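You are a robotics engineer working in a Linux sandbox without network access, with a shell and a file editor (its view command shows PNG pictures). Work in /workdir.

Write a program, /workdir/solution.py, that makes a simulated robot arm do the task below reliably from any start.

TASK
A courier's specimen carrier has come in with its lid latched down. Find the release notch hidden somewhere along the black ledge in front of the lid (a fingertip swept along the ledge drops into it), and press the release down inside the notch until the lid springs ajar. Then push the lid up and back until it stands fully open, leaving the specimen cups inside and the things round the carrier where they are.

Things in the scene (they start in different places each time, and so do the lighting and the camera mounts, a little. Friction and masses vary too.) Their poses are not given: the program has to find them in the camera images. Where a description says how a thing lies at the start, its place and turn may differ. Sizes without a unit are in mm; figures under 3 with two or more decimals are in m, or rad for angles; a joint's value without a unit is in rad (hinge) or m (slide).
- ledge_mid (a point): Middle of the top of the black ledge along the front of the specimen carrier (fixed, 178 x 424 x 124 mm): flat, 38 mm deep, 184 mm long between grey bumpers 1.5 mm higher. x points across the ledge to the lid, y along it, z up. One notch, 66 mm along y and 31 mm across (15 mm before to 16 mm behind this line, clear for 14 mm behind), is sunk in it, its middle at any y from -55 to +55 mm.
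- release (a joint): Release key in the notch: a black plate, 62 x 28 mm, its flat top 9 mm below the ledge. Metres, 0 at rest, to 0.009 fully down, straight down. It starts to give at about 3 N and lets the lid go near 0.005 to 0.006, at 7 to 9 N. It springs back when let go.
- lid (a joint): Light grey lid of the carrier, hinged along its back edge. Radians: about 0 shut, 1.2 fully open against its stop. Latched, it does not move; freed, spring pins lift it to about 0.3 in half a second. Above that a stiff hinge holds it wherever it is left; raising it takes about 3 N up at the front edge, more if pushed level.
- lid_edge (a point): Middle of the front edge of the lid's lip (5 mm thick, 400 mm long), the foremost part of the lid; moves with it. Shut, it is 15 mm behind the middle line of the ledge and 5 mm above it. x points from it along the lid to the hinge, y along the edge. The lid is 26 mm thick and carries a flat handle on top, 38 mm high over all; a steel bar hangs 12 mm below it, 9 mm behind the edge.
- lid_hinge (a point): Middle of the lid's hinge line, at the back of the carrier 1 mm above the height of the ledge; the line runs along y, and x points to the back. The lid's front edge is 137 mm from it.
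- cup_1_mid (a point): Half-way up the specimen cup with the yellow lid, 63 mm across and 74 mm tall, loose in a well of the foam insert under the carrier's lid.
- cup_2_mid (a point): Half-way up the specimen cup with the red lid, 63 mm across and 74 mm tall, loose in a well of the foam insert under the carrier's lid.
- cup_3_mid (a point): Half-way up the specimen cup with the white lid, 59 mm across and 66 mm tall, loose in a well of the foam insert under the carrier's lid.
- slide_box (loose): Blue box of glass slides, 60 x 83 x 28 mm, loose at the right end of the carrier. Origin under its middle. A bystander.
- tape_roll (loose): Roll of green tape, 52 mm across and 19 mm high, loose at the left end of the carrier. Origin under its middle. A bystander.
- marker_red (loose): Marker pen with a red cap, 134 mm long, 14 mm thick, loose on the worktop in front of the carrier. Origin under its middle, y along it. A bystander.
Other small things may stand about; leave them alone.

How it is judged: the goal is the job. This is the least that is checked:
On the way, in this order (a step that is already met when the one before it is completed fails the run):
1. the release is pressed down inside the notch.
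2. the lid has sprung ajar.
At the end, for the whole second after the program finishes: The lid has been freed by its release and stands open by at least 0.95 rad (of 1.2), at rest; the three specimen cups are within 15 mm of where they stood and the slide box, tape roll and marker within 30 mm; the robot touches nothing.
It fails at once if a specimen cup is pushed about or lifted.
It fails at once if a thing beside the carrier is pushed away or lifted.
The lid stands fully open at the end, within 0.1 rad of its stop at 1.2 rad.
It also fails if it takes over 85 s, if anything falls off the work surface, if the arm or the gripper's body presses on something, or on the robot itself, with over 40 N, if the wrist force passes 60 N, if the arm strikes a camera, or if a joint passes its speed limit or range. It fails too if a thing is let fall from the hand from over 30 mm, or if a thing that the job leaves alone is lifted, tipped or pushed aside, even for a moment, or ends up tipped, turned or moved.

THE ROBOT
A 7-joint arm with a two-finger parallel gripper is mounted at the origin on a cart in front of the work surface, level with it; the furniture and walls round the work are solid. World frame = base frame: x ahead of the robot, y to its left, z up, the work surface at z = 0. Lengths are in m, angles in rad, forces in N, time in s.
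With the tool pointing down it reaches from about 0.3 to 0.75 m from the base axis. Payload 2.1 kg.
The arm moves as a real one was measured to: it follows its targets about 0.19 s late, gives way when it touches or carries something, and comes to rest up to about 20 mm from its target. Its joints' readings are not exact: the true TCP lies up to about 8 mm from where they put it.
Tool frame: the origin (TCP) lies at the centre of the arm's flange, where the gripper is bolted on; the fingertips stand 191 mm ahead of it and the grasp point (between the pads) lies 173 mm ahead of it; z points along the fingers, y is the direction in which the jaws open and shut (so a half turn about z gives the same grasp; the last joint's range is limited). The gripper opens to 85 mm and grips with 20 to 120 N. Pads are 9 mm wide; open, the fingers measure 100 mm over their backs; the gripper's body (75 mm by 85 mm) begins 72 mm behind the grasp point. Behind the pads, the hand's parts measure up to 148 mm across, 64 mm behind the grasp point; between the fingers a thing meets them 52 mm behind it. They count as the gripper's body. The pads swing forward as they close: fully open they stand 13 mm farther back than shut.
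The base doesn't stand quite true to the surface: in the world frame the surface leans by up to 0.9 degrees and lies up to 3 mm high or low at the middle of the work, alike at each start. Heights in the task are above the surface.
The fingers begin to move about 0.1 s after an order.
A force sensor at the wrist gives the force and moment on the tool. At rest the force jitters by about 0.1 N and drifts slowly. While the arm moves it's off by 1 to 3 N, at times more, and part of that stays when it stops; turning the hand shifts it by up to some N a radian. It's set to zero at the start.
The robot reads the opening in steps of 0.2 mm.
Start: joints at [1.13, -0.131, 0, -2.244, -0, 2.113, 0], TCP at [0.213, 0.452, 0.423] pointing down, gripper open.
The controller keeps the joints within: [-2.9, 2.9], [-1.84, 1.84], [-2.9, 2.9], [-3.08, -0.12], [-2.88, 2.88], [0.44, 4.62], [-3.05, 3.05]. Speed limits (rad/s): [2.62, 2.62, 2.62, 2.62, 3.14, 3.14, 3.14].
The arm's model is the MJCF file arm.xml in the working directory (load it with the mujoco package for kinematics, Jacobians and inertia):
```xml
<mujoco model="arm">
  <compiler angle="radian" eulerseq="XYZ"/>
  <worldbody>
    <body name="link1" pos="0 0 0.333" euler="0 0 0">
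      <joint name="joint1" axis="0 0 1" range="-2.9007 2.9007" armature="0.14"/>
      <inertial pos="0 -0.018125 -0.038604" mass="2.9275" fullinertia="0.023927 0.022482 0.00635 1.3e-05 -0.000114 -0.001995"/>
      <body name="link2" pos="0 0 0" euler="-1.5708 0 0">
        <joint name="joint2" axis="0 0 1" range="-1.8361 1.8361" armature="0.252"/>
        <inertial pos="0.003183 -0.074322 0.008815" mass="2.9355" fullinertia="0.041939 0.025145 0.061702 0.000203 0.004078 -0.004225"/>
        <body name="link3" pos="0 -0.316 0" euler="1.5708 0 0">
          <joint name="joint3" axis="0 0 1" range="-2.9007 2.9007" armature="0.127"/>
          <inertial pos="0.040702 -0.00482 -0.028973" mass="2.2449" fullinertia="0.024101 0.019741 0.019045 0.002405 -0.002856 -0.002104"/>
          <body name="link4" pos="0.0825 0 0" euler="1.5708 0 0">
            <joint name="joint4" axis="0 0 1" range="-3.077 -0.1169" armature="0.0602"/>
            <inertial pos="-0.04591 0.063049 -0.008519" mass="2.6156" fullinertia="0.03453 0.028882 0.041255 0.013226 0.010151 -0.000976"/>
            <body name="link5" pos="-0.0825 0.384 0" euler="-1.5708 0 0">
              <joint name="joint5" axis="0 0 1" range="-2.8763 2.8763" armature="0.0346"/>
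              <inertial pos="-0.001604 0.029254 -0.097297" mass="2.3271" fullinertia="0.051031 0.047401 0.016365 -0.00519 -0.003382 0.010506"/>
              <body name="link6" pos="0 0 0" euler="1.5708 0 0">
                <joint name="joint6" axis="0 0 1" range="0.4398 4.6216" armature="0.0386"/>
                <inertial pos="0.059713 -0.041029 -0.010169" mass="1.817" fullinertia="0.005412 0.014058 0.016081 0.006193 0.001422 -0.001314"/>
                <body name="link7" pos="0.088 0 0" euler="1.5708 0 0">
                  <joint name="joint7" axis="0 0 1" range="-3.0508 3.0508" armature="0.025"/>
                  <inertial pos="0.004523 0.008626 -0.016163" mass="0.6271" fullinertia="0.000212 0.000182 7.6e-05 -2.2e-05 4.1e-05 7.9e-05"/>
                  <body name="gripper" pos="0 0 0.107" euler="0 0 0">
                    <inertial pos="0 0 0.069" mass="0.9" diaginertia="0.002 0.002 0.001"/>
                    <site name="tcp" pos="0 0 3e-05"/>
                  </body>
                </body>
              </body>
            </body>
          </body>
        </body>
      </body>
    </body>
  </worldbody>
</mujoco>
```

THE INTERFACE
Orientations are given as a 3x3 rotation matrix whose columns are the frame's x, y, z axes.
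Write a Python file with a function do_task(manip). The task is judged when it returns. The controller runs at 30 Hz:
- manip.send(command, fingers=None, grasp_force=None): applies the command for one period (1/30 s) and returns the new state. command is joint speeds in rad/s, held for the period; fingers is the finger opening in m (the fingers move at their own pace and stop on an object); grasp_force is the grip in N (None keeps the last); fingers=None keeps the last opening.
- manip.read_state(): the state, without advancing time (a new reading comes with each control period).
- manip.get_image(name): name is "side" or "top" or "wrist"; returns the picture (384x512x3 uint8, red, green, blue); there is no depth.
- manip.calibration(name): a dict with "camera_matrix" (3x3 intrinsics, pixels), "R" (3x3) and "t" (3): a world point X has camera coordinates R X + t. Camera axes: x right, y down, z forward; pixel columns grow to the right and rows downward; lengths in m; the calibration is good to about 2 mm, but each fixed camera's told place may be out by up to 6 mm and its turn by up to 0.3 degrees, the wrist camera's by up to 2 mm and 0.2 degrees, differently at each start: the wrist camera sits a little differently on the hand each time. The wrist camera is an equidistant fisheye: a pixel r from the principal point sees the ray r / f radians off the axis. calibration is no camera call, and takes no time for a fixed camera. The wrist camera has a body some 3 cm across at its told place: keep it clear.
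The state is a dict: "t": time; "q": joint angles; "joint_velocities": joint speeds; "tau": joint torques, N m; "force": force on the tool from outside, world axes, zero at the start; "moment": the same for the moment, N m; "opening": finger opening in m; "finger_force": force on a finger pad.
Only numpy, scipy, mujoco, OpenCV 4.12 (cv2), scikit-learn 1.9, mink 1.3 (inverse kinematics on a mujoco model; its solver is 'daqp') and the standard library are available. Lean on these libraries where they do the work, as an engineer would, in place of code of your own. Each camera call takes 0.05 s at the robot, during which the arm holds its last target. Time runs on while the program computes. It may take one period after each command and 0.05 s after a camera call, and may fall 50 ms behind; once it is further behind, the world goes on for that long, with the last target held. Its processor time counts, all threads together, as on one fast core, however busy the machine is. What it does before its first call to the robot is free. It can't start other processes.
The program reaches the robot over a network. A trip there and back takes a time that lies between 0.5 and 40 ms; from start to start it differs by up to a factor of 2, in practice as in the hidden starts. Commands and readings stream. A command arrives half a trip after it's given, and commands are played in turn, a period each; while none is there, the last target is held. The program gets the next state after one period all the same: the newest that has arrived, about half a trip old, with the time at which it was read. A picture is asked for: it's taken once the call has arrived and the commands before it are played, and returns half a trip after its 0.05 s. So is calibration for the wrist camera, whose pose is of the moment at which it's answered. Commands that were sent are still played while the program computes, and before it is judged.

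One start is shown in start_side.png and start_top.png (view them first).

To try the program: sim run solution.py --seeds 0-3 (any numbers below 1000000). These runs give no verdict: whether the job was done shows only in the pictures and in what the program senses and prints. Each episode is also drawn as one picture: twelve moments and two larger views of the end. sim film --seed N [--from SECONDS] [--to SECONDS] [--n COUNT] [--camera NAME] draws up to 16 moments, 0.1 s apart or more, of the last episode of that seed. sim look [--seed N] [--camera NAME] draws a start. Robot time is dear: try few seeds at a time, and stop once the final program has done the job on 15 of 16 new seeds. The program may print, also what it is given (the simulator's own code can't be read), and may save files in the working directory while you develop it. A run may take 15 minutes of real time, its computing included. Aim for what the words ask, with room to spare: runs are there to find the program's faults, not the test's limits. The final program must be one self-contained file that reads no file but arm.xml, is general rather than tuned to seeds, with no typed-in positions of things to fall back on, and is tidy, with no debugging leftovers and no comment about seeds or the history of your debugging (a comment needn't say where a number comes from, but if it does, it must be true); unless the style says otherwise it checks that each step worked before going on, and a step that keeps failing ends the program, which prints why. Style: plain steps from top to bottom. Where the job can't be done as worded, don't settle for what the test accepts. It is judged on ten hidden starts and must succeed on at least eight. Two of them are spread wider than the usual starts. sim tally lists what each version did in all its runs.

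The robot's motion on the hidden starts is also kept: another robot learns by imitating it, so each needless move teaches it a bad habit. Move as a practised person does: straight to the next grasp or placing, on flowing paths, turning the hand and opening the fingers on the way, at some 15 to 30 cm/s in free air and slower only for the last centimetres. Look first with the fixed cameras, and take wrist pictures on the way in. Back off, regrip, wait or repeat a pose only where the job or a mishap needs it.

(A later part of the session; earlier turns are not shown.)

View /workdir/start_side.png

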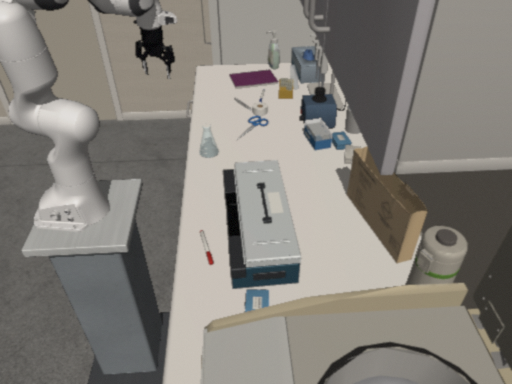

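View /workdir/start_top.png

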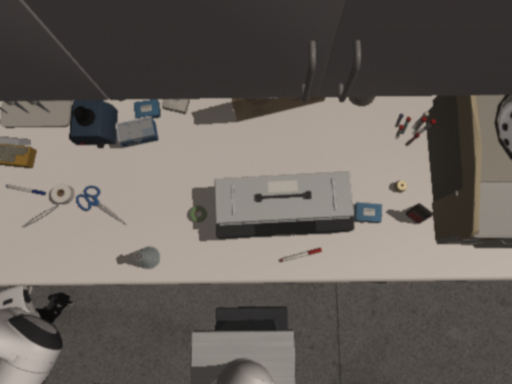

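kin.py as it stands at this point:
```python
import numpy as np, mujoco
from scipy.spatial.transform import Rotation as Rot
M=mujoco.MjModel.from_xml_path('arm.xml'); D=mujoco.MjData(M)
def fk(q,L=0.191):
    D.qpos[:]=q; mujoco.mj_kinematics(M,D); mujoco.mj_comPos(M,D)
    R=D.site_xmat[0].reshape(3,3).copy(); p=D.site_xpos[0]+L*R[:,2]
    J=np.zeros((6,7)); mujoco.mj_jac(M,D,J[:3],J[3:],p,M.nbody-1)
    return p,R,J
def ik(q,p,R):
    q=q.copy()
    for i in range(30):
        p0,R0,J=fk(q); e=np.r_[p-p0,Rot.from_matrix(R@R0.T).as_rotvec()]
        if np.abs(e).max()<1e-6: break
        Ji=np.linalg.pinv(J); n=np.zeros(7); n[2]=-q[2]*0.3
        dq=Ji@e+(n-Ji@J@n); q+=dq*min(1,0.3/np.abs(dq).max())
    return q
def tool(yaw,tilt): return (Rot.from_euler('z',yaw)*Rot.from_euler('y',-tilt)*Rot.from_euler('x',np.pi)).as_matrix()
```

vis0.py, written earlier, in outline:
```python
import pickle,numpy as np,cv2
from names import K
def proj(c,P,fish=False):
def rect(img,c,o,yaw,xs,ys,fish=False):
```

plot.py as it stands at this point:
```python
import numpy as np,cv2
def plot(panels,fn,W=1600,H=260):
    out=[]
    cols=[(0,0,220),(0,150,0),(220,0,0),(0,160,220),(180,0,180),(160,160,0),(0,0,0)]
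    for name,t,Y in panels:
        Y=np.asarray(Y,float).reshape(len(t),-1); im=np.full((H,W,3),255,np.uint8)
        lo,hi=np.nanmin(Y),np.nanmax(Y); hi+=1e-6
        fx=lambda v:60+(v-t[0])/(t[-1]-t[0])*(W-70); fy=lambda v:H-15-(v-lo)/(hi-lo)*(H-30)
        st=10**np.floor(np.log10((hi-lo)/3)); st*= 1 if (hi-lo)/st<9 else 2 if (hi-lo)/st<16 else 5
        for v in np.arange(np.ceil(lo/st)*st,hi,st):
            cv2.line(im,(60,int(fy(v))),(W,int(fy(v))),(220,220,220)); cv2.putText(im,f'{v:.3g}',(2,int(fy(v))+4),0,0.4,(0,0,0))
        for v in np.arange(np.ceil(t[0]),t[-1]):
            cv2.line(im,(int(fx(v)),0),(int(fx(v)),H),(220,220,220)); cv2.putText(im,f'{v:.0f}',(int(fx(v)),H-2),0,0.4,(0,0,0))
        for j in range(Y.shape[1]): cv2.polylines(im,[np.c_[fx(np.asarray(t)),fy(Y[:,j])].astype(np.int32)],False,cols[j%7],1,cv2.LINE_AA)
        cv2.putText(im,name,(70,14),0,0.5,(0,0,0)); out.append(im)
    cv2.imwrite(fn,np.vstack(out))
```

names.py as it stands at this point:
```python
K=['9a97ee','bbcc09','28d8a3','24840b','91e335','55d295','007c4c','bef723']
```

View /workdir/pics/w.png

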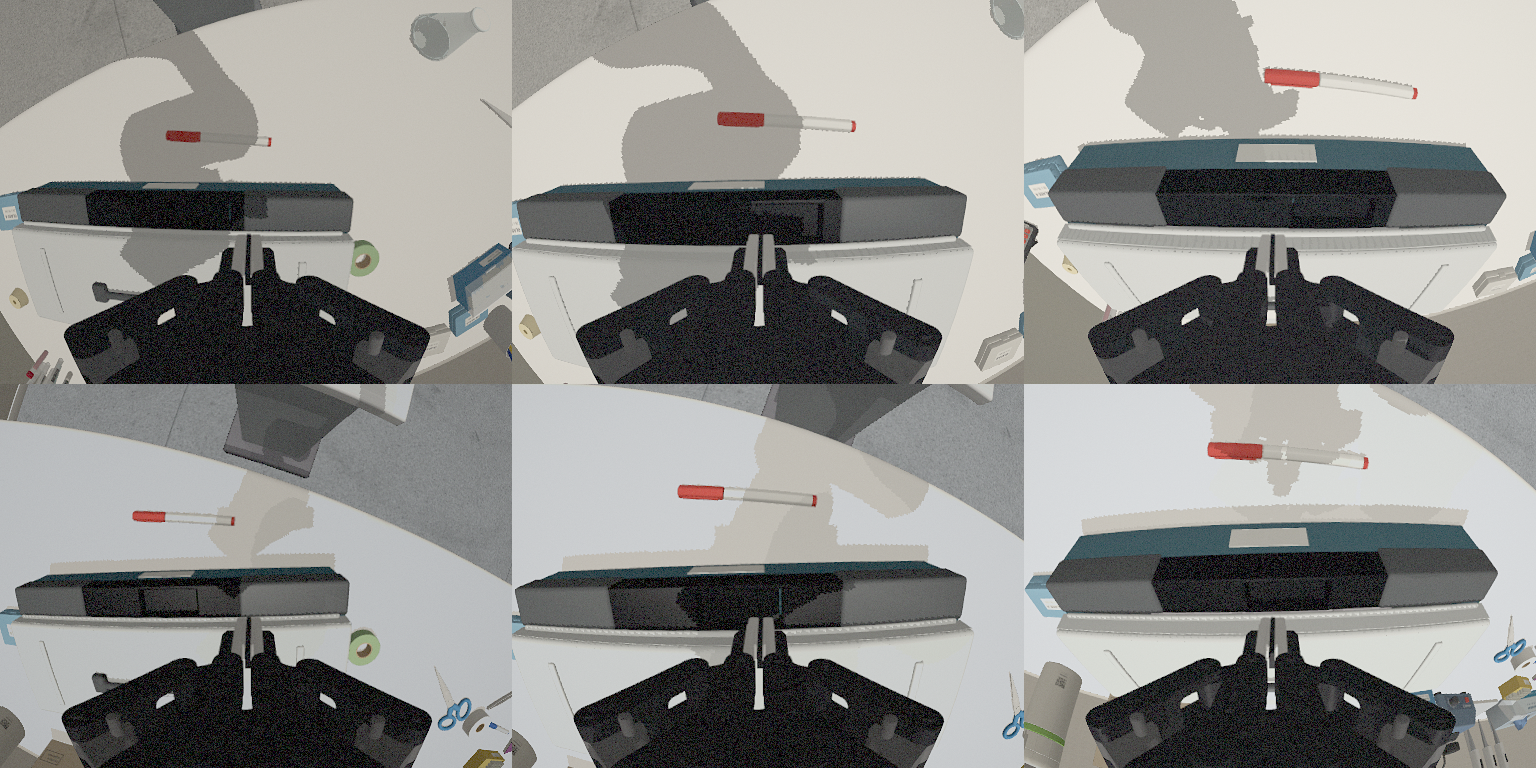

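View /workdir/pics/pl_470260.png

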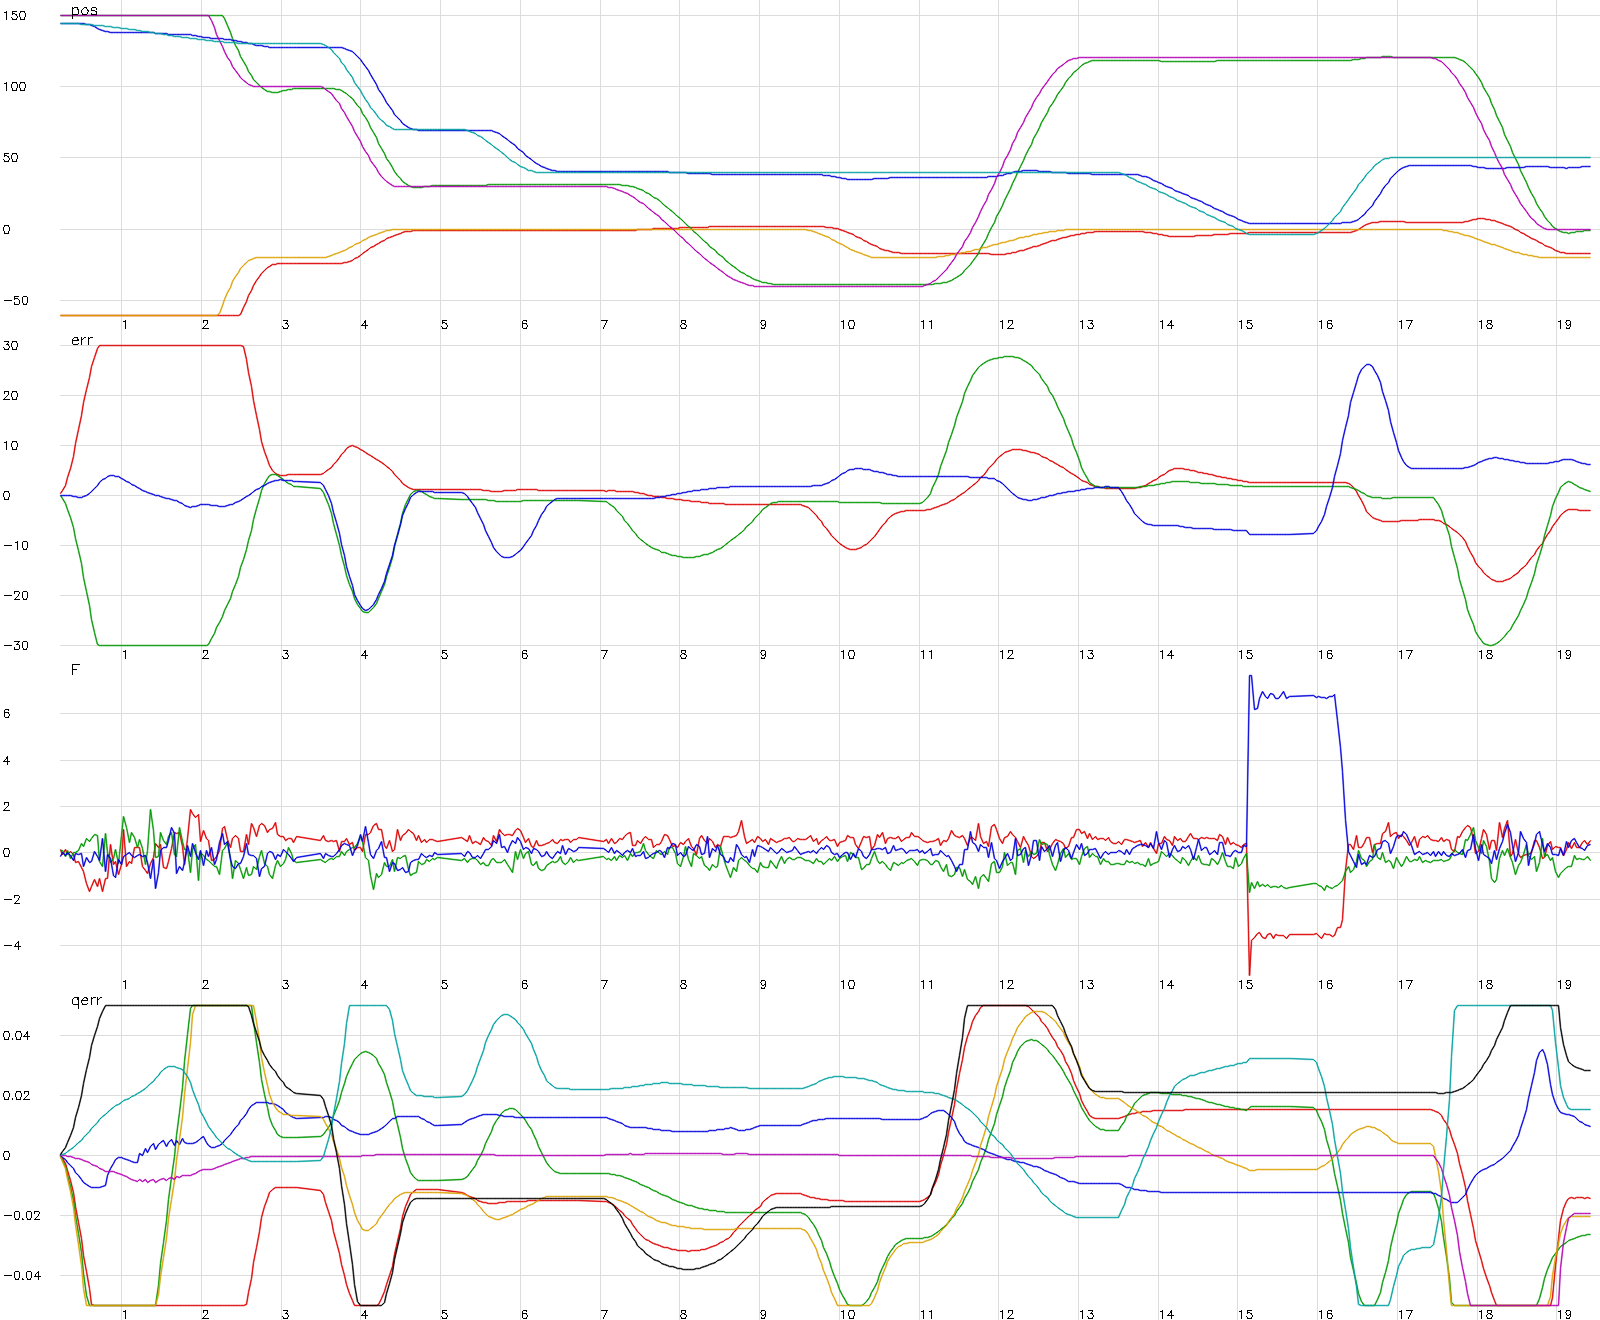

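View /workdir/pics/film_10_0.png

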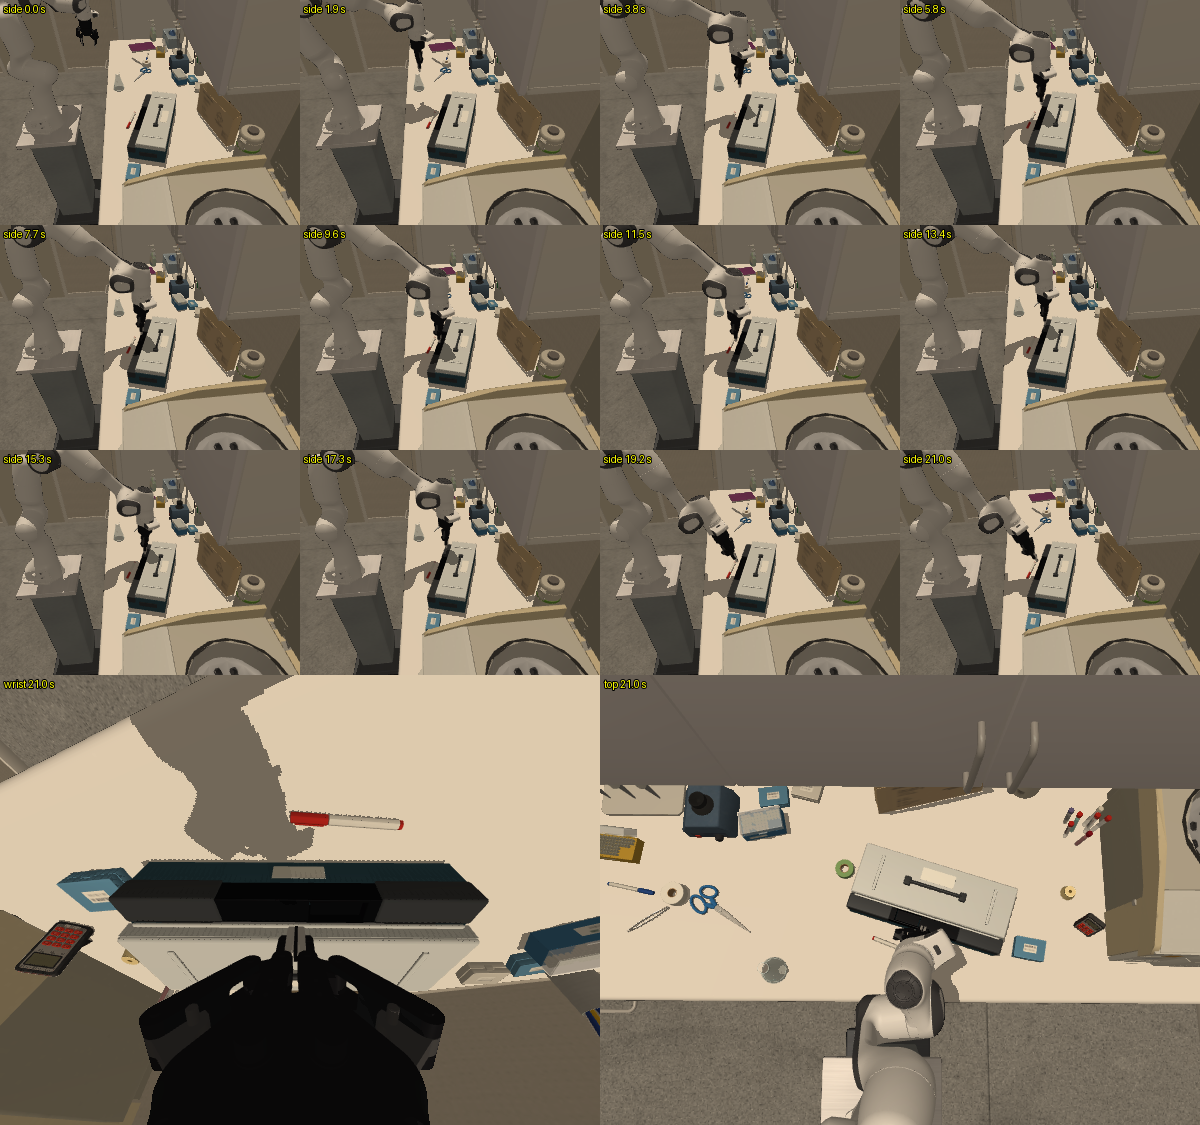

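```bash
cd /workdir; python - <<'E'
import pickle,numpy as np,cv2
from kin import *; from vis0 import *
np.set_printoptions(precision=4,suppress=True)
out=[]
for k in ['470260','638684']:
    d=pickle.load(open(f'data/p1_{k}.pkl','rb'))
    for i in (0,1,2,4):
        p=d['pics'][i]; c=p['c']
        tp,R,_=fk(p['s']['q'],0)
        print((-c['R'].T@c['t']-tp)@R, (c['R']@R)[2])
        r=rect(p['img'],c,d['o']+[0,0,0.002],d['yaw'],np.arange(0.05,-0.06,-0.0005),np.arange(0.25,-0.25,-0.0005),True)
        r=(255*(r/255.)**0.6).astype(np.uint8)
        for y in (-212,-200,-92,92,200,212): cv2.line(r,(500+2*y,150),(500+2*y,220),(255,0,0))
        for x in (15,-19): cv2.line(r,(0,100-2*x),(100,100-2*x),(255,0,0));cv2.line(r,(900,100-2*x),(1000,100-2*x),(255,0,0))
        out.append(r)
cv2.imwrite('pics/r.png',np.vstack(out)[...,::-1])
p=d['pics'][0]; c=p['c']; tp,R,_=fk(p['s']['q'],0)
im=cv2.resize((255*(p['img']/255.)**0.5).astype(np.uint8)[210:350,170:330],None,fx=6,fy=6,interpolation=cv2.INTER_CUBIC)
for z in (191,181,171,161,151,141):
    uv=(proj(c,tp+np.array([[-4.5,-7.5,z],[-4.5,7.5,z]])/1e3@R.T,True)-[170,210]+.5)*6
    cv2.line(im,tuple(uv[0].astype(int)),tuple(uv[1].astype(int)),(255,0,0))
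cv2.imwrite('pics/f.png',im[...,::-1])
E
sim film --seed 0 --from 15.5 --to 21 --n 2 --camera side
```

View /workdir/pics/r.png

View /workdir/pics/f.png

```text
[-0.077  -0.0035  0.0194] [0.2735 0.0009 0.9619]
[-0.077  -0.0035  0.0194] [0.2734 0.0009 0.9619]
[-0.077  -0.0035  0.0194] [0.2734 0.0009 0.9619]
[-0.077  -0.0035  0.0194] [0.2734 0.0009 0.9619]
[-0.077  -0.0035  0.0194] [0.2734 0.0009 0.9619]
[-0.077  -0.0035  0.0194] [0.2734 0.0009 0.9619]
[-0.077  -0.0035  0.0194] [0.2734 0.0009 0.9619]
[-0.077  -0.0035  0.0194] [0.2734 0.0009 0.9619]
picture: /workdir/pics/part_0_0.png
```

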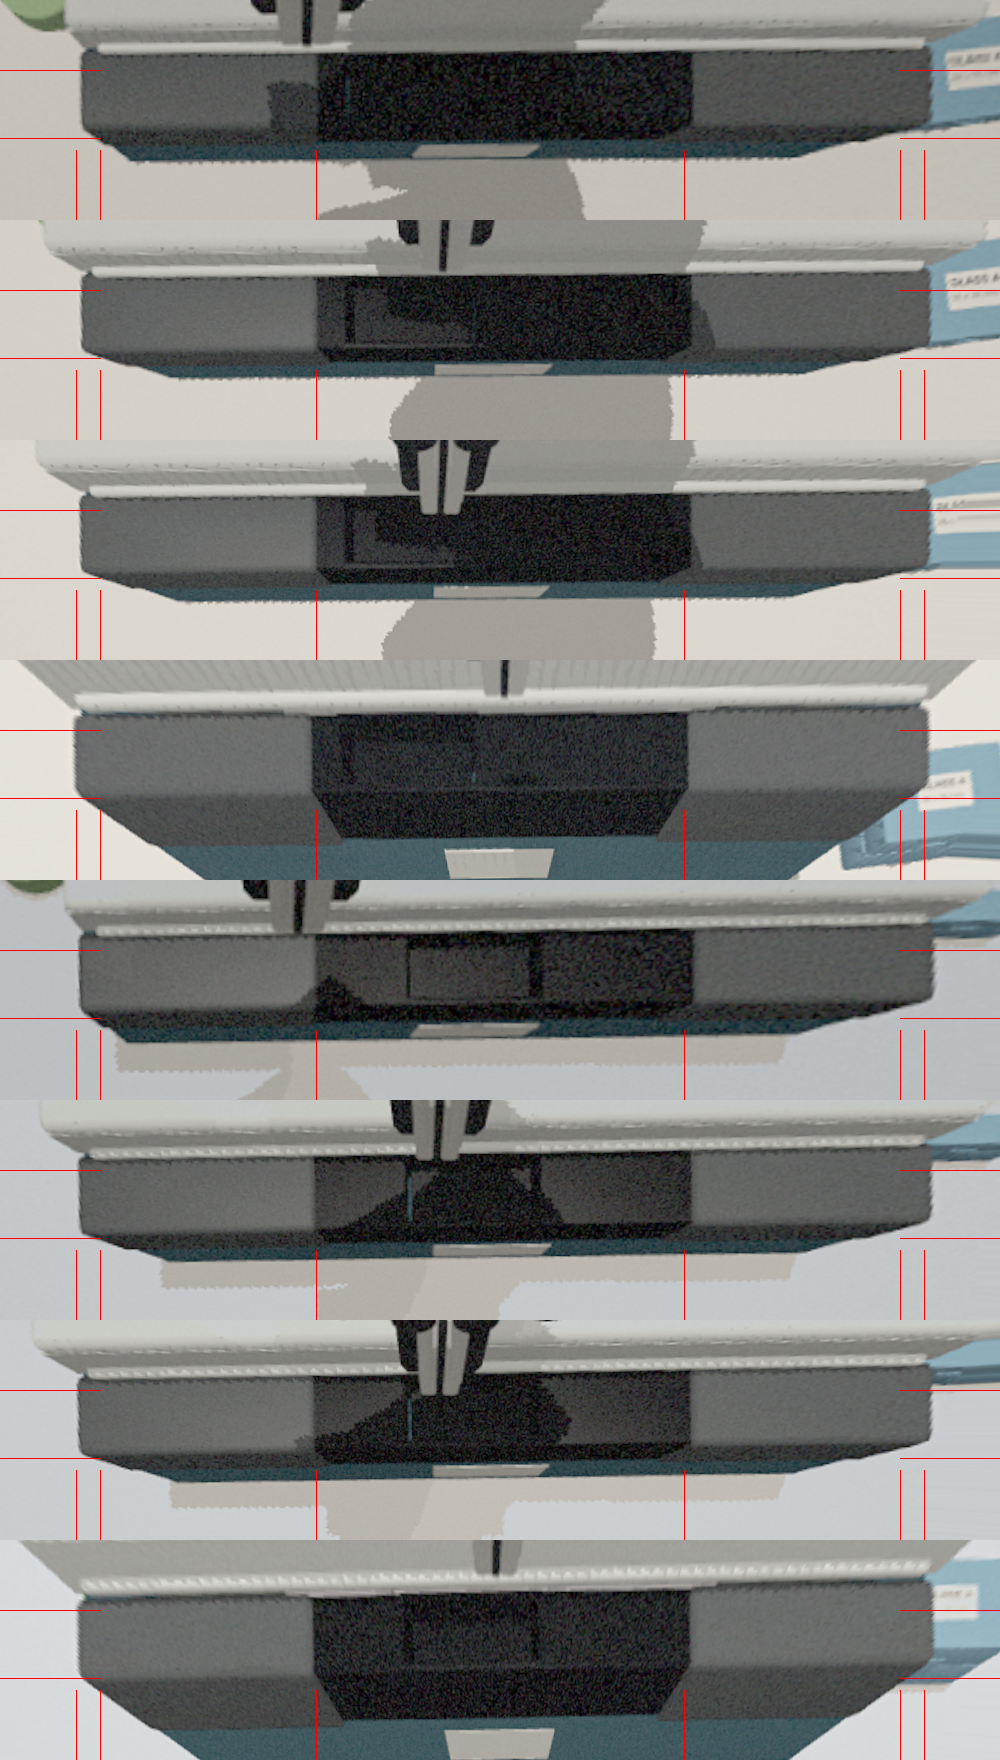

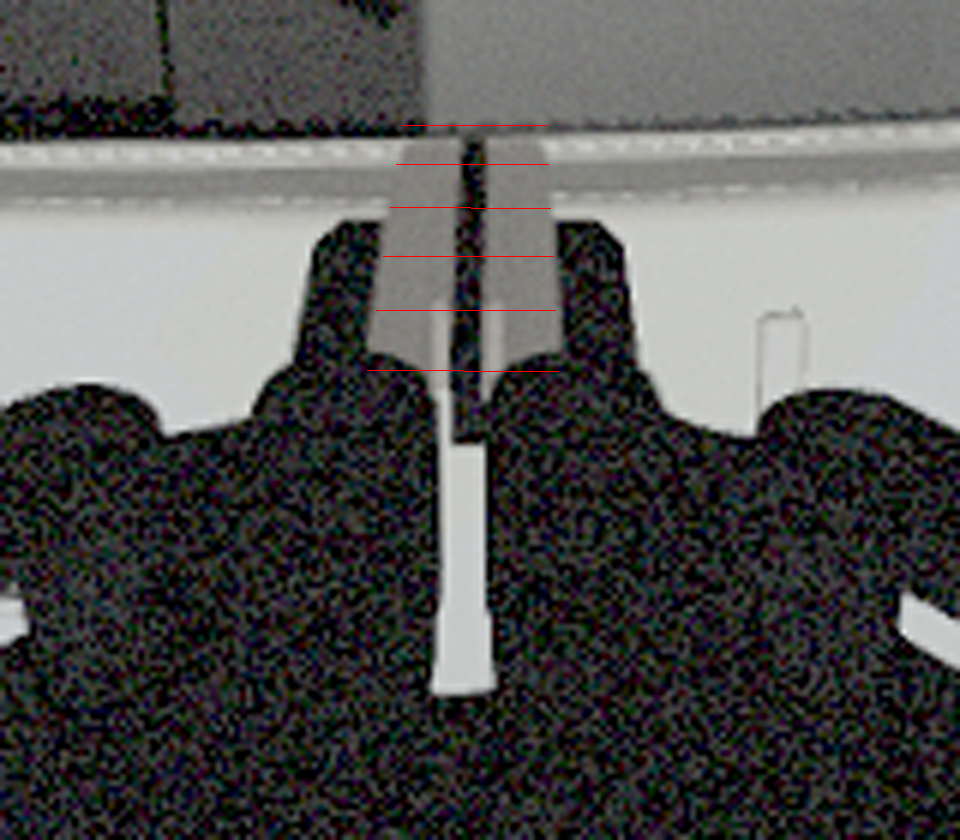

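```bash
cd /workdir; python - <<'E'
from kin import *
import pickle,cv2
np.set_printoptions(precision=2,suppress=True)
q0=np.array([0, -0.131, 0, -2.244, -0, 2.113, 0])
for x in (0.37,0.40,0.43,0.57):
  for dx,z,t in ((0,0.07,12),(0.02,0.105,15),(0.02,0.105,25),(0.1,0.19,30),(0.05,0.2,30)):
    print(x,dx,t,ik(q0,np.array([x+dx,0,z]),tool(0,np.radians(t))))
d=pickle.load(open('data/start_9a97ee.pkl','rb'))
cv2.imwrite('pics/c.png',cv2.resize((255*(np.hstack([d['top'],d['side']])[...,::-1]/255.)**.6).astype(np.uint8),None,fx=1.8,fy=1.8))
c=d['top_c'];C=-c['R'].T@c['t']
r=c['R'].T@np.linalg.inv(c['camera_matrix'])@[256,98,1]
for z in (.4,.5,.6,.7): print(C+r*(z-C[2])/r[2])
E
```

View /workdir/pics/c.png

```text
0.37 0 12 [-0.   -0.29  0.   -3.01 -0.    2.93  0.  ]
0.37 0.02 15 [-0.   -0.38 -0.   -2.98 -0.    2.86  0.  ]
0.37 0.02 25 [-0.   -0.4   0.   -3.12 -0.    3.16  0.  ]
0.37 0.1 30 [-0.   -0.43 -0.   -2.91 -0.    3.    0.  ]
0.37 0.05 30 [-0.   -0.67 -0.   -3.04 -0.    2.89  0.  ]
0.4 0 12 [-0.   -0.2   0.   -2.92 -0.    2.93  0.  ]
0.4 0.02 15 [-0.   -0.28 -0.   -2.89 -0.    2.87  0.  ]
0.4 0.02 25 [-0.   -0.29  0.   -3.03 -0.    3.18  0.  ]
0.4 0.1 30 [-0.   -0.33 -0.   -2.82 -0.    3.01  0.  ]
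0.4 0.05 30 [-0.   -0.54 -0.   -2.96 -0.    2.94  0.  ]
0.43 0 12 [-0.   -0.12 -0.   -2.82 -0.    2.92  0.  ]
0.43 0.02 15 [-0.   -0.19 -0.   -2.8  -0.    2.87  0.  ]
0.43 0.02 25 [-0.   -0.2   0.   -2.94 -0.    3.18  0.  ]
0.43 0.1 30 [-0.   -0.24  0.   -2.73 -0.    3.01  0.  ]
0.43 0.05 30 [-0.   -0.43 -0.   -2.87 -0.    2.97  0.  ]
0.57 0 12 [-0.    0.21 -0.   -2.37 -0.    2.79  0.  ]
0.57 0.02 15 [-0.    0.17 -0.   -2.34 -0.    2.77  0.  ]
0.57 0.02 25 [-0.    0.14 -0.   -2.49 -0.    3.07  0.  ]
0.57 0.1 30 [-0.    0.14 -0.   -2.27 -0.    2.93  0.  ]
0.57 0.05 30 [-0.   -0.01 -0.   -2.43 -0.    2.95  0.  ]
[ 0.74 -0.03  0.4 ]
[ 0.7  -0.03  0.5 ]
[ 0.65 -0.03  0.6 ]
[ 0.61 -0.03  0.7 ]
```

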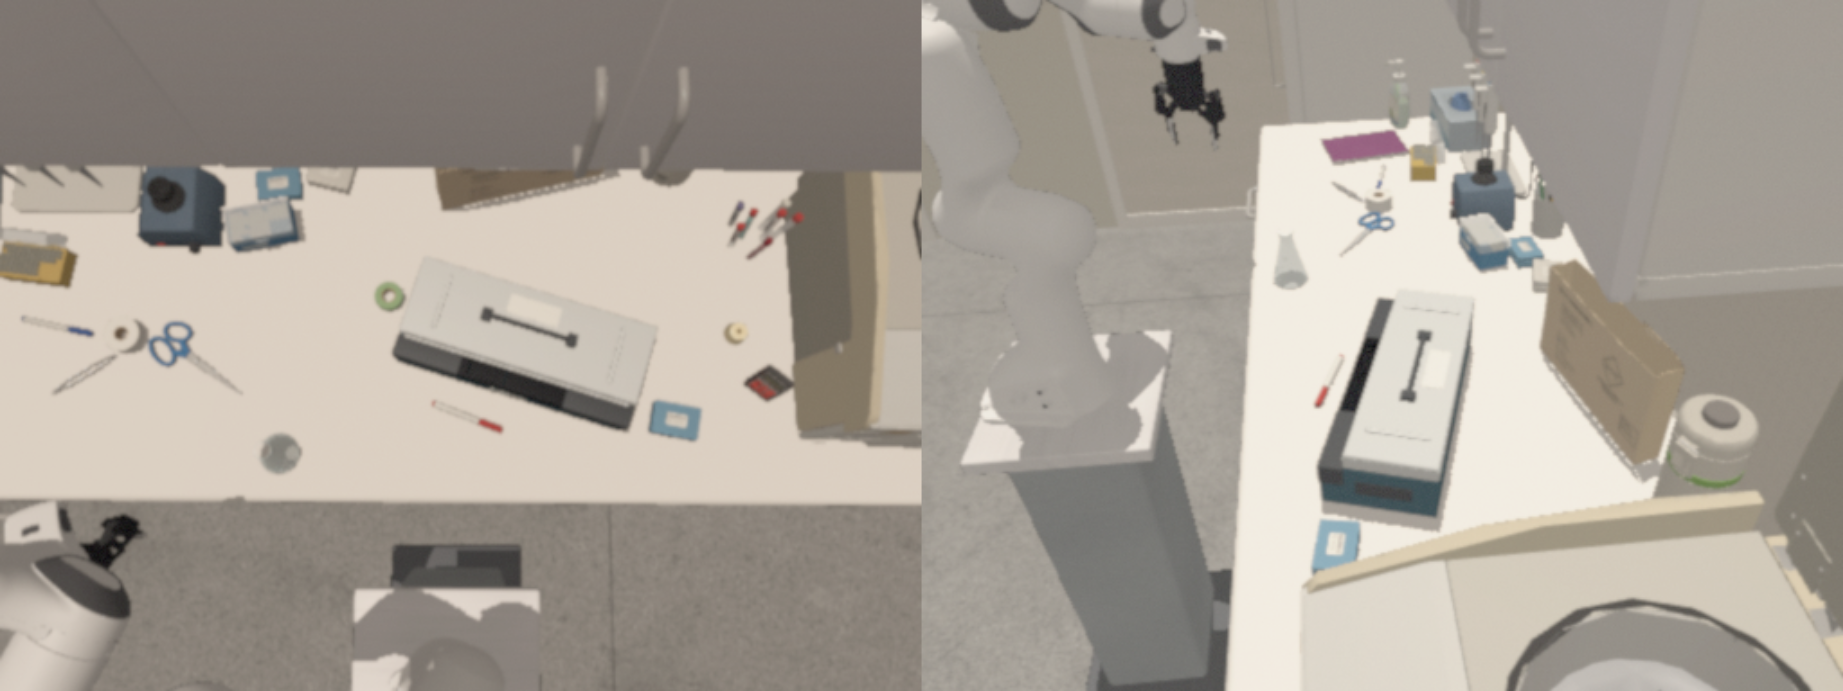

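```bash
cd /workdir; cat > solution.py <<'E'
"""Open a latched specimen carrier: feel for the notch, press the release, push the lid back.

The shut fingers serve as one fingertip. Most lengths are in the ledge frame: origin in the
middle of the ledge's top, x across it to the lid, y along it, z up.
"""
from collections import deque

import cv2
import mink
import mujoco
import numpy as np
from scipy.interpolate import CubicHermiteSpline
from scipy.ndimage import gaussian_filter1d, map_coordinates
from scipy.optimize import least_squares
from scipy.spatial.transform import Rotation

# The robot
DT = 1 / 30
LAG_STEPS = 6             # periods by which the arm follows its target
TIP_LENGTH = 0.191        # flange to fingertips
TIP_HALF_WIDTH = 0.0045
STIFFNESS = 900.0         # N/m at the fingertip
MAX_FORCE = 30.0

# The carrier
LEDGE_HEIGHT = 0.086
LEDGE_END = 0.092
BUMPER_END = 0.212
BUMPER_HEIGHT = 0.0015
NOTCH_DEPTH = 0.009
HINGE = np.array([0.152, 0.0, 0.001])
LID_STOP = 1.2
# Points of the lid, as (distance in front of the hinge, height above it) with the lid shut
LIP_UNDERSIDE = (0.137, 0.0015)
BAR_UNDERSIDE = (0.128, -0.008)

# The motion
SWEEP_REACH = 0.042       # a fingertip swept from +y to -y of this meets the notch wherever it is
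SWEEP_SPEED = 0.04
SWEEP_FORCE = 3.0
PRESS_FORCE = 13.0
TOUCH_SPEED = 0.02
LEAN_ON_LEDGE = np.radians(12)
LEAN_AT_STOP = np.radians(30)


class Failure(Exception):
    """A step could not be done."""


class Frame:
    """A level frame in the world."""

    def __init__(self, x, y, z, yaw):
        self.origin = np.array([x, y, z])
        self.yaw = yaw
        self.R = Rotation.from_euler("z", yaw).as_matrix()

    def to_world(self, points):
        return np.asarray(points) @ self.R.T + self.origin

    def from_world(self, points):
        return (np.asarray(points) - self.origin) @ self.R


def lid_point(point, angle):
    """Where a point of the lid's middle section is with the lid open by the angle."""
    ahead, above = point
    c, s = np.cos(angle), np.sin(angle)
    return HINGE + [above * s - ahead * c, 0.0, ahead * s + above * c]


# ---------------------------------------------------------------- seeing

class View:
    """A grey picture that can be sampled at world points."""

    def __init__(self, image, calibration, fisheye=False):
        self.grey = cv2.cvtColor(image, cv2.COLOR_RGB2GRAY).astype(np.float32)
        self.K, self.R, self.t = (calibration[key] for key in ("camera_matrix", "R", "t"))
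        self.fisheye = fisheye

    def pixels(self, points):
        rays = points @ self.R.T + self.t
        if self.fisheye:
            off_axis = np.hypot(rays[..., 0], rays[..., 1]) + 1e-9
            scale = np.arctan2(off_axis, rays[..., 2]) / off_axis
        else:
            scale = 1 / rays[..., 2]
        return rays[..., :2] * scale[..., None] * np.diag(self.K)[:2] + self.K[:2, 2]

    def sample(self, points):
        """Grey levels at the points; NaN outside the picture."""
        uv = self.pixels(points)
        return map_coordinates(self.grey, [uv[..., 1], uv[..., 0]], order=1, cval=np.nan)


def find_ledge(view):
    """Match the carrier's dark front strip and handle against a plan of the work area."""
    cell = 0.004
    x, y = np.meshgrid(np.arange(-10, 31) * cell, np.arange(-57, 58) * cell, indexing="ij")
    template = np.ones(x.shape, np.float32)
    template[(x > -0.026) & (x < 0.014) & (abs(y) < BUMPER_END)] = 0.15
    template[(abs(x - 0.084) < 0.005) & (abs(y) < 0.08)] = 0.3

    xs, ys = np.arange(-0.25, 0.35, cell), np.arange(-0.55, 0.55, cell)
    grid = np.stack(np.meshgrid(xs, ys, [0.0], indexing="ij"), -1)[:, :, 0]
    best_score, best = 0.0, None
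    for yaw in np.radians(np.arange(-42, 43, 3)):
        plan = Frame(0.5, 0.0, LEDGE_HEIGHT, yaw)  # centred on the arm's reach
        uv = view.pixels(plan.to_world(grid)).astype(np.float32)
        picture = cv2.remap(view.grey, uv, None, cv2.INTER_LINEAR, borderMode=cv2.BORDER_REPLICATE)
        scores = cv2.matchTemplate(picture, template, cv2.TM_CCOEFF_NORMED)
        _, score, _, (j, i) = cv2.minMaxLoc(scores)
        if score > best_score:
            middle = plan.to_world([xs[i] - x[0, 0], ys[j] - y[0, 0], 0.0])
            best_score, best = score, Frame(*middle, yaw)
    return best if best_score > 0.6 else None


def refine_ledge(view, rough):
    """Fit the ledge's pose to the lid's lip and the bumpers' ends in a wrist picture."""
    # Short pieces of edge: (middle, direction from its dark side to its light side, direction along it)
    ex, ey, _ = np.eye(3)
    lip = lid_point(LIP_UNDERSIDE, 0.0)
    pieces = [(lip + y * ey, ex, ey) for y in np.linspace(-0.18, 0.18, 13)]
    pieces += [(np.array([x, side * end, BUMPER_HEIGHT]), side * ey, ex)
               for side in (-1, 1) for end in (LEDGE_END, BUMPER_END) for x in (-0.007, 0.0, 0.007)]
    middles, across, along = (np.array(column) for column in zip(*pieces))
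    is_lip = across[:, 0] > 0

    ledge = rough
    for reach in (0.024, 0.008):
        shifts = np.arange(-reach, reach, 0.0005)
        points = (middles[:, None, None] + shifts[:, None, None] * across[:, None, None]
                  + np.linspace(-0.003, 0.003, 5)[:, None] * along[:, None, None])
        profiles = view.sample(ledge.to_world(points)).mean(axis=2)
        slopes = np.nan_to_num(gaussian_filter1d(np.sqrt(profiles + 10), 2.0, axis=1, order=1))
        seen = slopes.max(axis=1) > 0.12
        if seen[is_lip].sum() < 8 or seen[~is_lip].sum() < 6:
            return None
        found = ledge.to_world(middles + shifts[slopes.argmax(axis=1), None] * across)
        normals = view.pixels(found + 0.001 * across @ ledge.R.T) - view.pixels(found)
        normals /= np.linalg.norm(normals, axis=1, keepdims=True)
        found = view.pixels(found)

        def misfit(pose):
            return ((view.pixels(Frame(*pose).to_world(middles)) - found) * normals).sum(axis=1)[seen]

        fit = least_squares(misfit, [*ledge.origin, ledge.yaw], loss="soft_l1", x_scale=0.01)
        ledge = Frame(*fit.x)
    return ledge if np.median(abs(fit.fun)) < 1.5 else None


def lid_angle(view, ledge):
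    return None


# ---------------------------------------------------------------- moving

def hand_rotation(tip, lean, yaw):
    """Fingers leaning outwards in the arm's own plane, the jaws square to the heading yaw."""
    outwards = tip[:2] / np.linalg.norm(tip[:2])
    z = np.r_[np.sin(lean) * outwards, -np.cos(lean)]
    y = np.cross(z, [np.cos(yaw), np.sin(yaw), 0.0])
    y /= np.linalg.norm(y)
    return np.column_stack([np.cross(y, z), y, z])


class Arm:
    """Leads the fingertip along a reference given in the ledge frame."""

    def __init__(self, manip):
        self.model = mujoco.MjModel.from_xml_path("arm.xml")
        self.target = mink.Configuration(self.model)
        self.measured = mink.Configuration(self.model)
        self.hand_task = mink.FrameTask("tcp", "site", position_cost=10.0, orientation_cost=2.0)
        self.planar_task = mink.PostureTask(self.model, cost=[0, 0, 0.3, 0, 0.3, 0, 0])
        self.planar_task.set_target(np.zeros(7))
        self.limits = [mink.ConfigurationLimit(self.model, min_distance_from_limits=0.03),
                       mink.VelocityLimit(self.model, {f"joint{i}": 1.8 for i in range(1, 8)})]

        self.manip = manip
        self.state = manip.read_state()
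        self.target.update(self.state["q"])
        hand = self.hand_pose(self.state["q"])
        camera = manip.calibration("wrist")
        self.camera_matrix = camera["camera_matrix"]
        self.hand_to_camera = np.c_[camera["R"], camera["t"]] @ hand

        self.frame = Frame(0.0, 0.0, 0.0, 0.0)
        # The reference: fingertip x, y, z in the world, the hand's lean and its heading
        self.ref = np.r_[self.tip, 0.0, np.arctan2(hand[1, 0], hand[0, 0])]
        self.rate = np.zeros(5)
        self.past = deque([self.ref[:3]] * LAG_STEPS, maxlen=LAG_STEPS)
        self.trim = np.zeros(3)  # added to the reference to make up for the joints' friction
        self.forces = deque([np.zeros(3)], maxlen=8)
        self.force_zero = np.zeros(3)

    def hand_pose(self, q):
        self.measured.update(q)
        return self.measured.get_transform_frame_to_world("tcp", "site").as_matrix()

    @property
    def tip(self):
        return self.frame.from_world((self.hand_pose(self.state["q"]) @ [0, 0, TIP_LENGTH, 1])[:3])

    @property
    def aim(self):
        return self.frame.from_world(self.ref[:3])

    @property
    def force(self):
        return (np.mean(list(self.forces)[-2:], axis=0) - self.force_zero) @ self.frame.R

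    def zero_force(self):
        self.force_zero = np.mean(self.forces, axis=0)

    def look(self):
        """A wrist picture, with the camera's pose at the moment it was taken."""
        before = self.state
        image = self.manip.get_image("wrist")
        after = self.state = self.manip.read_state()
        share = np.clip(1 - 0.05 / max(after["t"] - before["t"], 0.05), 0, 1)
        q = before["q"] + share * (after["q"] - before["q"])
        pose = self.hand_to_camera @ np.linalg.inv(self.hand_pose(q))
        return View(image, {"camera_matrix": self.camera_matrix, "R": pose[:, :3], "t": pose[:, 3]}, True)

    def step(self, ref, trimmed=(1, 1, 1)):
        """Go to the reference for one period, trimming the error along the given ledge axes."""
        self.rate, self.ref = (ref - self.ref) / DT, ref
        error = (self.frame.from_world(self.past[0]) - self.tip) * trimmed
        gain = 3.0 / (1 + (np.linalg.norm(ref[:3] - self.past[0]) / 0.02) ** 2)  # only when slow
        self.trim = np.clip(self.trim + gain * DT * self.frame.R @ error, -0.015, 0.015)
        self.past.append(ref[:3])

        tip = ref[:3] + self.trim
        R = hand_rotation(tip, *ref[3:])
        self.hand_task.set_target(
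            mink.SE3.from_rotation_and_translation(mink.SO3.from_matrix(R), tip - TIP_LENGTH * R[:, 2]))
        speeds = mink.solve_ik(self.target, [self.hand_task, self.planar_task], DT, "daqp",
                               damping=1e-3, limits=self.limits)
        self.target.integrate_inplace(speeds, DT)
        self.state = self.manip.send(speeds, fingers=0.0, grasp_force=60.0)
        self.forces.append(self.state["force"])
        if np.linalg.norm(self.force) > MAX_FORCE:
            raise Failure("the hand met something unexpected")

    def drift(self, velocity, trimmed=(1, 1, 1)):
        """Move at the velocity for one period."""
        self.step(self.ref + DT * np.r_[self.frame.R @ velocity, 0, 0], trimmed)

    def glide(self, point, lean, duration, end_velocity=(0, 0, 0)):
        """Flow on from the present motion to the point, arriving at the given velocity."""
        goal = np.r_[self.frame.to_world(point), lean, self.frame.yaw]
        steps = round(duration / DT)
        path = CubicHermiteSpline([0, steps * DT], [self.ref, goal],
                                  [self.rate, np.r_[self.frame.R @ end_velocity, 0, 0]])
        for ref in path(np.arange(1, steps + 1) * DT):
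            self.step(ref)


# ---------------------------------------------------------------- the steps

def approach(arm):
    """Swing over to the ledge, refining its pose with the wrist camera on the way down."""
    lookout = np.array([-0.012, SWEEP_REACH + 0.005, 0.07])
    duration = 0.4 + np.linalg.norm(lookout - arm.tip) / 0.24
    arm.glide(lookout, LEAN_ON_LEDGE, duration, end_velocity=(0.01, -0.015, -0.08))
    for _ in range(3):
        ledge = refine_ledge(arm.look(), arm.frame)
        if ledge is not None:
            arm.frame = ledge
            return
        arm.glide(lookout, LEAN_ON_LEDGE, 0.5)
    raise Failure("the wrist camera cannot make out the ledge")


def touch_down(arm, y):
    """Lower the fingertip on to the ledge's middle line and return the height at which it lands."""
    arm.glide([0.0, y, 0.008], LEAN_ON_LEDGE, 1.0, end_velocity=(0, 0, -TOUCH_SPEED))
    arm.zero_force()
    while arm.force[2] < 2.5:
        if arm.aim[2] < -0.03:
            raise Failure("the fingertip found no ledge to land on")
        arm.drift([0, 0, -TOUCH_SPEED], trimmed=(1, 1, 0))
    return arm.tip[2]


def sweep_into_notch(arm, level, direction):
    """Slide lightly along the ledge; True once the fingertip has dropped into the notch."""
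    speed = 0.0
    while direction * arm.tip[1] < SWEEP_REACH + 0.015:
        if arm.tip[2] < level - NOTCH_DEPTH / 2:
            return True
        speed = min(speed + 0.2 * DT, SWEEP_SPEED)
        rise = np.clip(0.005 * (arm.force[2] - SWEEP_FORCE), -TOUCH_SPEED, TOUCH_SPEED)
        arm.drift([0, direction * speed, rise], trimmed=(1, 0, 0))
    return False


def press(arm):
    """Press straight down, firmly enough to work the release."""
    while arm.force[2] < PRESS_FORCE:
        if arm.aim[2] < -0.06:
            raise Failure("the fingertip met nothing to press")
        arm.drift([0, 0, -0.025], trimmed=(1, 0, 0))


def pushing_pose(angle, y):
    """Fingertip place and lean that put the finger's side against the lid's bar at the angle."""
    lean = np.interp(angle, [0.3, LID_STOP], [LEAN_ON_LEDGE, LEAN_AT_STOP])
    overlap = np.interp(angle, [0.3, 0.8], [0.007, 0.014])
    along = np.array([np.sin(lean), 0, -np.cos(lean)])
    face = np.array([np.cos(lean), 0, np.sin(lean)])
    return lid_point(BAR_UNDERSIDE, angle) + [0, y, 0] + overlap * along - TIP_HALF_WIDTH * face, lean


def push_lid_open(arm):
    """Rise out of the notch under the lid's edge and carry it round until its stop is felt."""
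    y = arm.tip[1]
    angle, turn_rate = 0.3, 0.6
    start, lean = pushing_pose(angle, y)
    velocity = (pushing_pose(angle + turn_rate * DT, y)[0] - start) / DT
    arm.glide([0.0, y, 0.004], LEAN_ON_LEDGE, 0.6, end_velocity=(0.015, 0, 0.04))
    arm.glide(start, lean, 0.45, end_velocity=velocity)
    while angle < LID_STOP + 0.3:
        angle += DT * np.interp(angle, [1.0, LID_STOP], [turn_rate, 0.2])
        point, lean = pushing_pose(angle, y)
        arm.step(np.r_[arm.frame.to_world(point), lean, arm.frame.yaw])
        if angle > LID_STOP - 0.1 and -arm.force @ [np.sin(angle), 0, np.cos(angle)] > 9.0:
            return True
    return False


def open_carrier(manip):
    arm = Arm(manip)

    # 1. Find the carrier from above.
    arm.frame = find_ledge(View(manip.get_image("top"), manip.calibration("top")))
    if arm.frame is None:
        raise Failure("the top camera shows no carrier")

    # 2. Put the fingertip down on the ledge.
    approach(arm)
    level = touch_down(arm, SWEEP_REACH)
    print("level", level)

    # 3. Sweep until it drops into the notch, unless it has landed there.
    if level > -NOTCH_DEPTH / 2:
        print(sweep_into_notch(arm, level, -1))

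    # 4. Press the release.
    press(arm)
    arm.look()

    # 5. Push the lid open and draw back.
    print(push_lid_open(arm))
    arm.glide(arm.tip + [-0.06, 0, 0.015], LEAN_AT_STOP, 0.8)
    for _ in range(8):
        arm.drift([0, 0, 0])
    arm.look()


def do_task(manip):
    try:
        open_carrier(manip)
    except Failure as reason:
        print("Stopped:", reason)
E
cat > rec_tail.py <<'E'


import pickle, sys, time
class Rec:
    def __init__(s,m): s.m=m; s.log=[]; s.pics=[]
    def send(s,*a,**k):
        st=s.m.send(*a,**k); f=sys._getframe(1); arm=f.f_locals['self']; names=[]
        while f: names.append(f.f_code.co_name); f=f.f_back
        ph=[n for n in names if n not in('send','step','glide','drift')][0]
        s.arm=arm; s.log.append(dict(st=st,ref=arm.ref.copy(),trim=arm.trim.copy(),qc=arm.target.q.copy(),zero=arm.force_zero.copy(),ph=ph)); return st
    def read_state(s): return s.m.read_state()
    def calibration(s,n): return s.m.calibration(n)
    def get_image(s,n):
        b=s.m.read_state(); im=s.m.get_image(n); a=s.m.read_state()
        fr=s.arm.frame if hasattr(s,'arm') else None
        s.pics.append(dict(n=n,img=im,before=b,after=a,c=s.m.calibration(n) if n!='wrist' else None,frame=fr and [*fr.origin,fr.yaw])); return im
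_do=do_task
def do_task(manip):
    r=Rec(manip)
    try: _do(r)
    finally:
        for _ in range(5): manip.send(np.zeros(7))
        for n in ('side','top','wrist'): r.get_image(n)
        fr=r.arm.frame; k=f'{int(fr.origin[0]*100)}_{int(fr.origin[1]*100)}_{int(time.time())%100000}'
        pickle.dump(dict(log=r.log,pics=r.pics,frame=[*fr.origin,fr.yaw],K=r.arm.camera_matrix,h2c=r.arm.hand_to_camera),open(f'data/r_{k}.pkl','wb')); print('saved',k,np.round([*fr.origin,fr.yaw],4))
E
cat > show.py <<'E'
import sys,pickle,numpy as np,cv2,glob,os
from kin import fk; from plot import plot
import solution as S
def load(k): return pickle.load(open(k,'rb'))
def last(n): return sorted(glob.glob('data/r_*.pkl'),key=os.path.getmtime)[-n:]
def series(d):
    fr=S.Frame(*d['frame']); L=d['log']
    t=np.array([l['st']['t'] for l in L]); P=fr.from_world([fk(l['st']['q'])[0] for l in L])*1e3
    C=fr.from_world([l['ref'][:3] for l in L])*1e3; F=np.array([l['st']['force']-l['zero'] for l in L])@fr.R
    return t,P,C,F,np.array([l['trim'] for l in L])@fr.R*1e3,[l['ph'] for l in L]
def view(d,p):
    if p['n']!='wrist': return S.View(p['img'],p['c'])
    b,a=p['before'],p['after']; sh=np.clip(1-0.05/max(a['t']-b['t'],.05),0,1)
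    tp,R,_=fk(b['q']+sh*(a['q']-b['q']),0); H=np.eye(4);H[:3,:3]=R;H[:3,3]=tp; po=d['h2c']@np.linalg.inv(H)
    return S.View(p['img'],dict(camera_matrix=d['K'],R=po[:,:3],t=po[:,3]),True)
if __name__=='__main__':
    pans=[];ims=[]
    for k in last(int(sys.argv[1])):
        d=load(k); t,P,C,F,T,ph=series(d); i=ph.index('touch_down')
        print(k,[(ph[j],round(t[j],2)) for j in range(len(t)) if j==0 or ph[j]!=ph[j-1]], [(round(p['before']['t'],3),round(p['after']['t'],3)) for p in d['pics']])
        pans+=[(k,t[i:],np.clip(np.c_[P,C],-60,60 if len(sys.argv)>2 else 200)[i:]),('F',t[i:],F[i:])]
        ims.append(np.hstack([p['img'] for p in d['pics'] if p['n']=='wrist'][:3]+[d['pics'][-3]['img']]))
    plot(pans,'pics/pl.png',H=330 if len(pans)<5 else 230)
    w=max(i.shape[1] for i in ims); ims=[np.pad(i,((0,0),(0,w-i.shape[1]),(0,0))) for i in ims]
    cv2.imwrite('pics/w.png',(255*(np.vstack(ims)[...,::-1]/255.)**.7).astype(np.uint8))
E
python - <<'E'
import pickle,numpy as np,time,solution as S
from names import K
np.set_printoptions(precision=4,suppress=True)
for k in K:
    d=pickle.load(open(f'data/start_{k}.pkl','rb')); t=time.process_time(); f=S.find_ledge(S.View(d['top'],d['top_c'])); print(f.origin,f.yaw,time.process_time()-t)
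for k in ['470260','638684']:
    d=pickle.load(open(f'data/p1_{k}.pkl','rb'))
    for p in d['pics']:
        t=time.process_time(); f=S.refine_ledge(S.View(p['img'],p['c'],True),S.Frame(*d['o'],d['yaw'])); print(f and (f.origin,f.yaw),time.process_time()-t)
    from kin import fk
    print('touch',fk(d['pics'][3]['s']['q'])[0])
E
```

```text
[ 0.5046 -0.1088  0.086 ] -0.3141592653589793 0.14200378000000002
[0.51  0.118 0.086] 0.0 0.13366270000000013
[ 0.5123 -0.0864  0.086 ] -0.20943951023931956 0.134634288
[ 0.5238 -0.0433  0.086 ] -0.05235987755982989 0.13277297500000018
[0.446 0.062 0.086] 0.0 0.12897909899999993
[ 0.4281 -0.0418  0.086 ] 0.05235987755982989 0.1326785159999999
[ 0.4718 -0.0772  0.086 ] 0.3665191429188092 0.12996456899999975
[ 0.5477 -0.0376  0.086 ] -0.3665191429188092 0.12523302699999972
(array([ 0.5114, -0.1141,  0.0868]), np.float64(-0.29357292584645234)) 0.018575366999999954
(array([ 0.5101, -0.1139,  0.0865]), np.float64(-0.29108864312023236)) 0.01498919100000018
(array([ 0.5102, -0.1134,  0.0867]), np.float64(-0.2910912407006247)) 0.015415609000000163
(array([ 0.513 , -0.1124,  0.085 ]), np.float64(-0.29191800506317395)) 0.01457623099999994
(array([ 0.5094, -0.1118,  0.0867]), np.float64(-0.2899056847584556)) 0.015324140000000153
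touch [0.5362 0.0039 0.0893]
(array([ 0.4761, -0.0772,  0.088 ]), np.float64(0.3423186779663394)) 0.01704964699999989
(array([ 0.4754, -0.0775,  0.0875]), np.float64(0.34515332161583356)) 0.015783012999999624
(array([ 0.475 , -0.0769,  0.0876]), np.float64(0.34537687029112246)) 0.018345023000000182
(array([ 0.4777, -0.074 ,  0.0849]), np.float64(0.34442712680212273)) 0.015327244999999934
(array([ 0.4731, -0.078 ,  0.0875]), np.float64(0.3467389622205446)) 0.01675157099999991
touch [0.4285 0.0321 0.0887]
```

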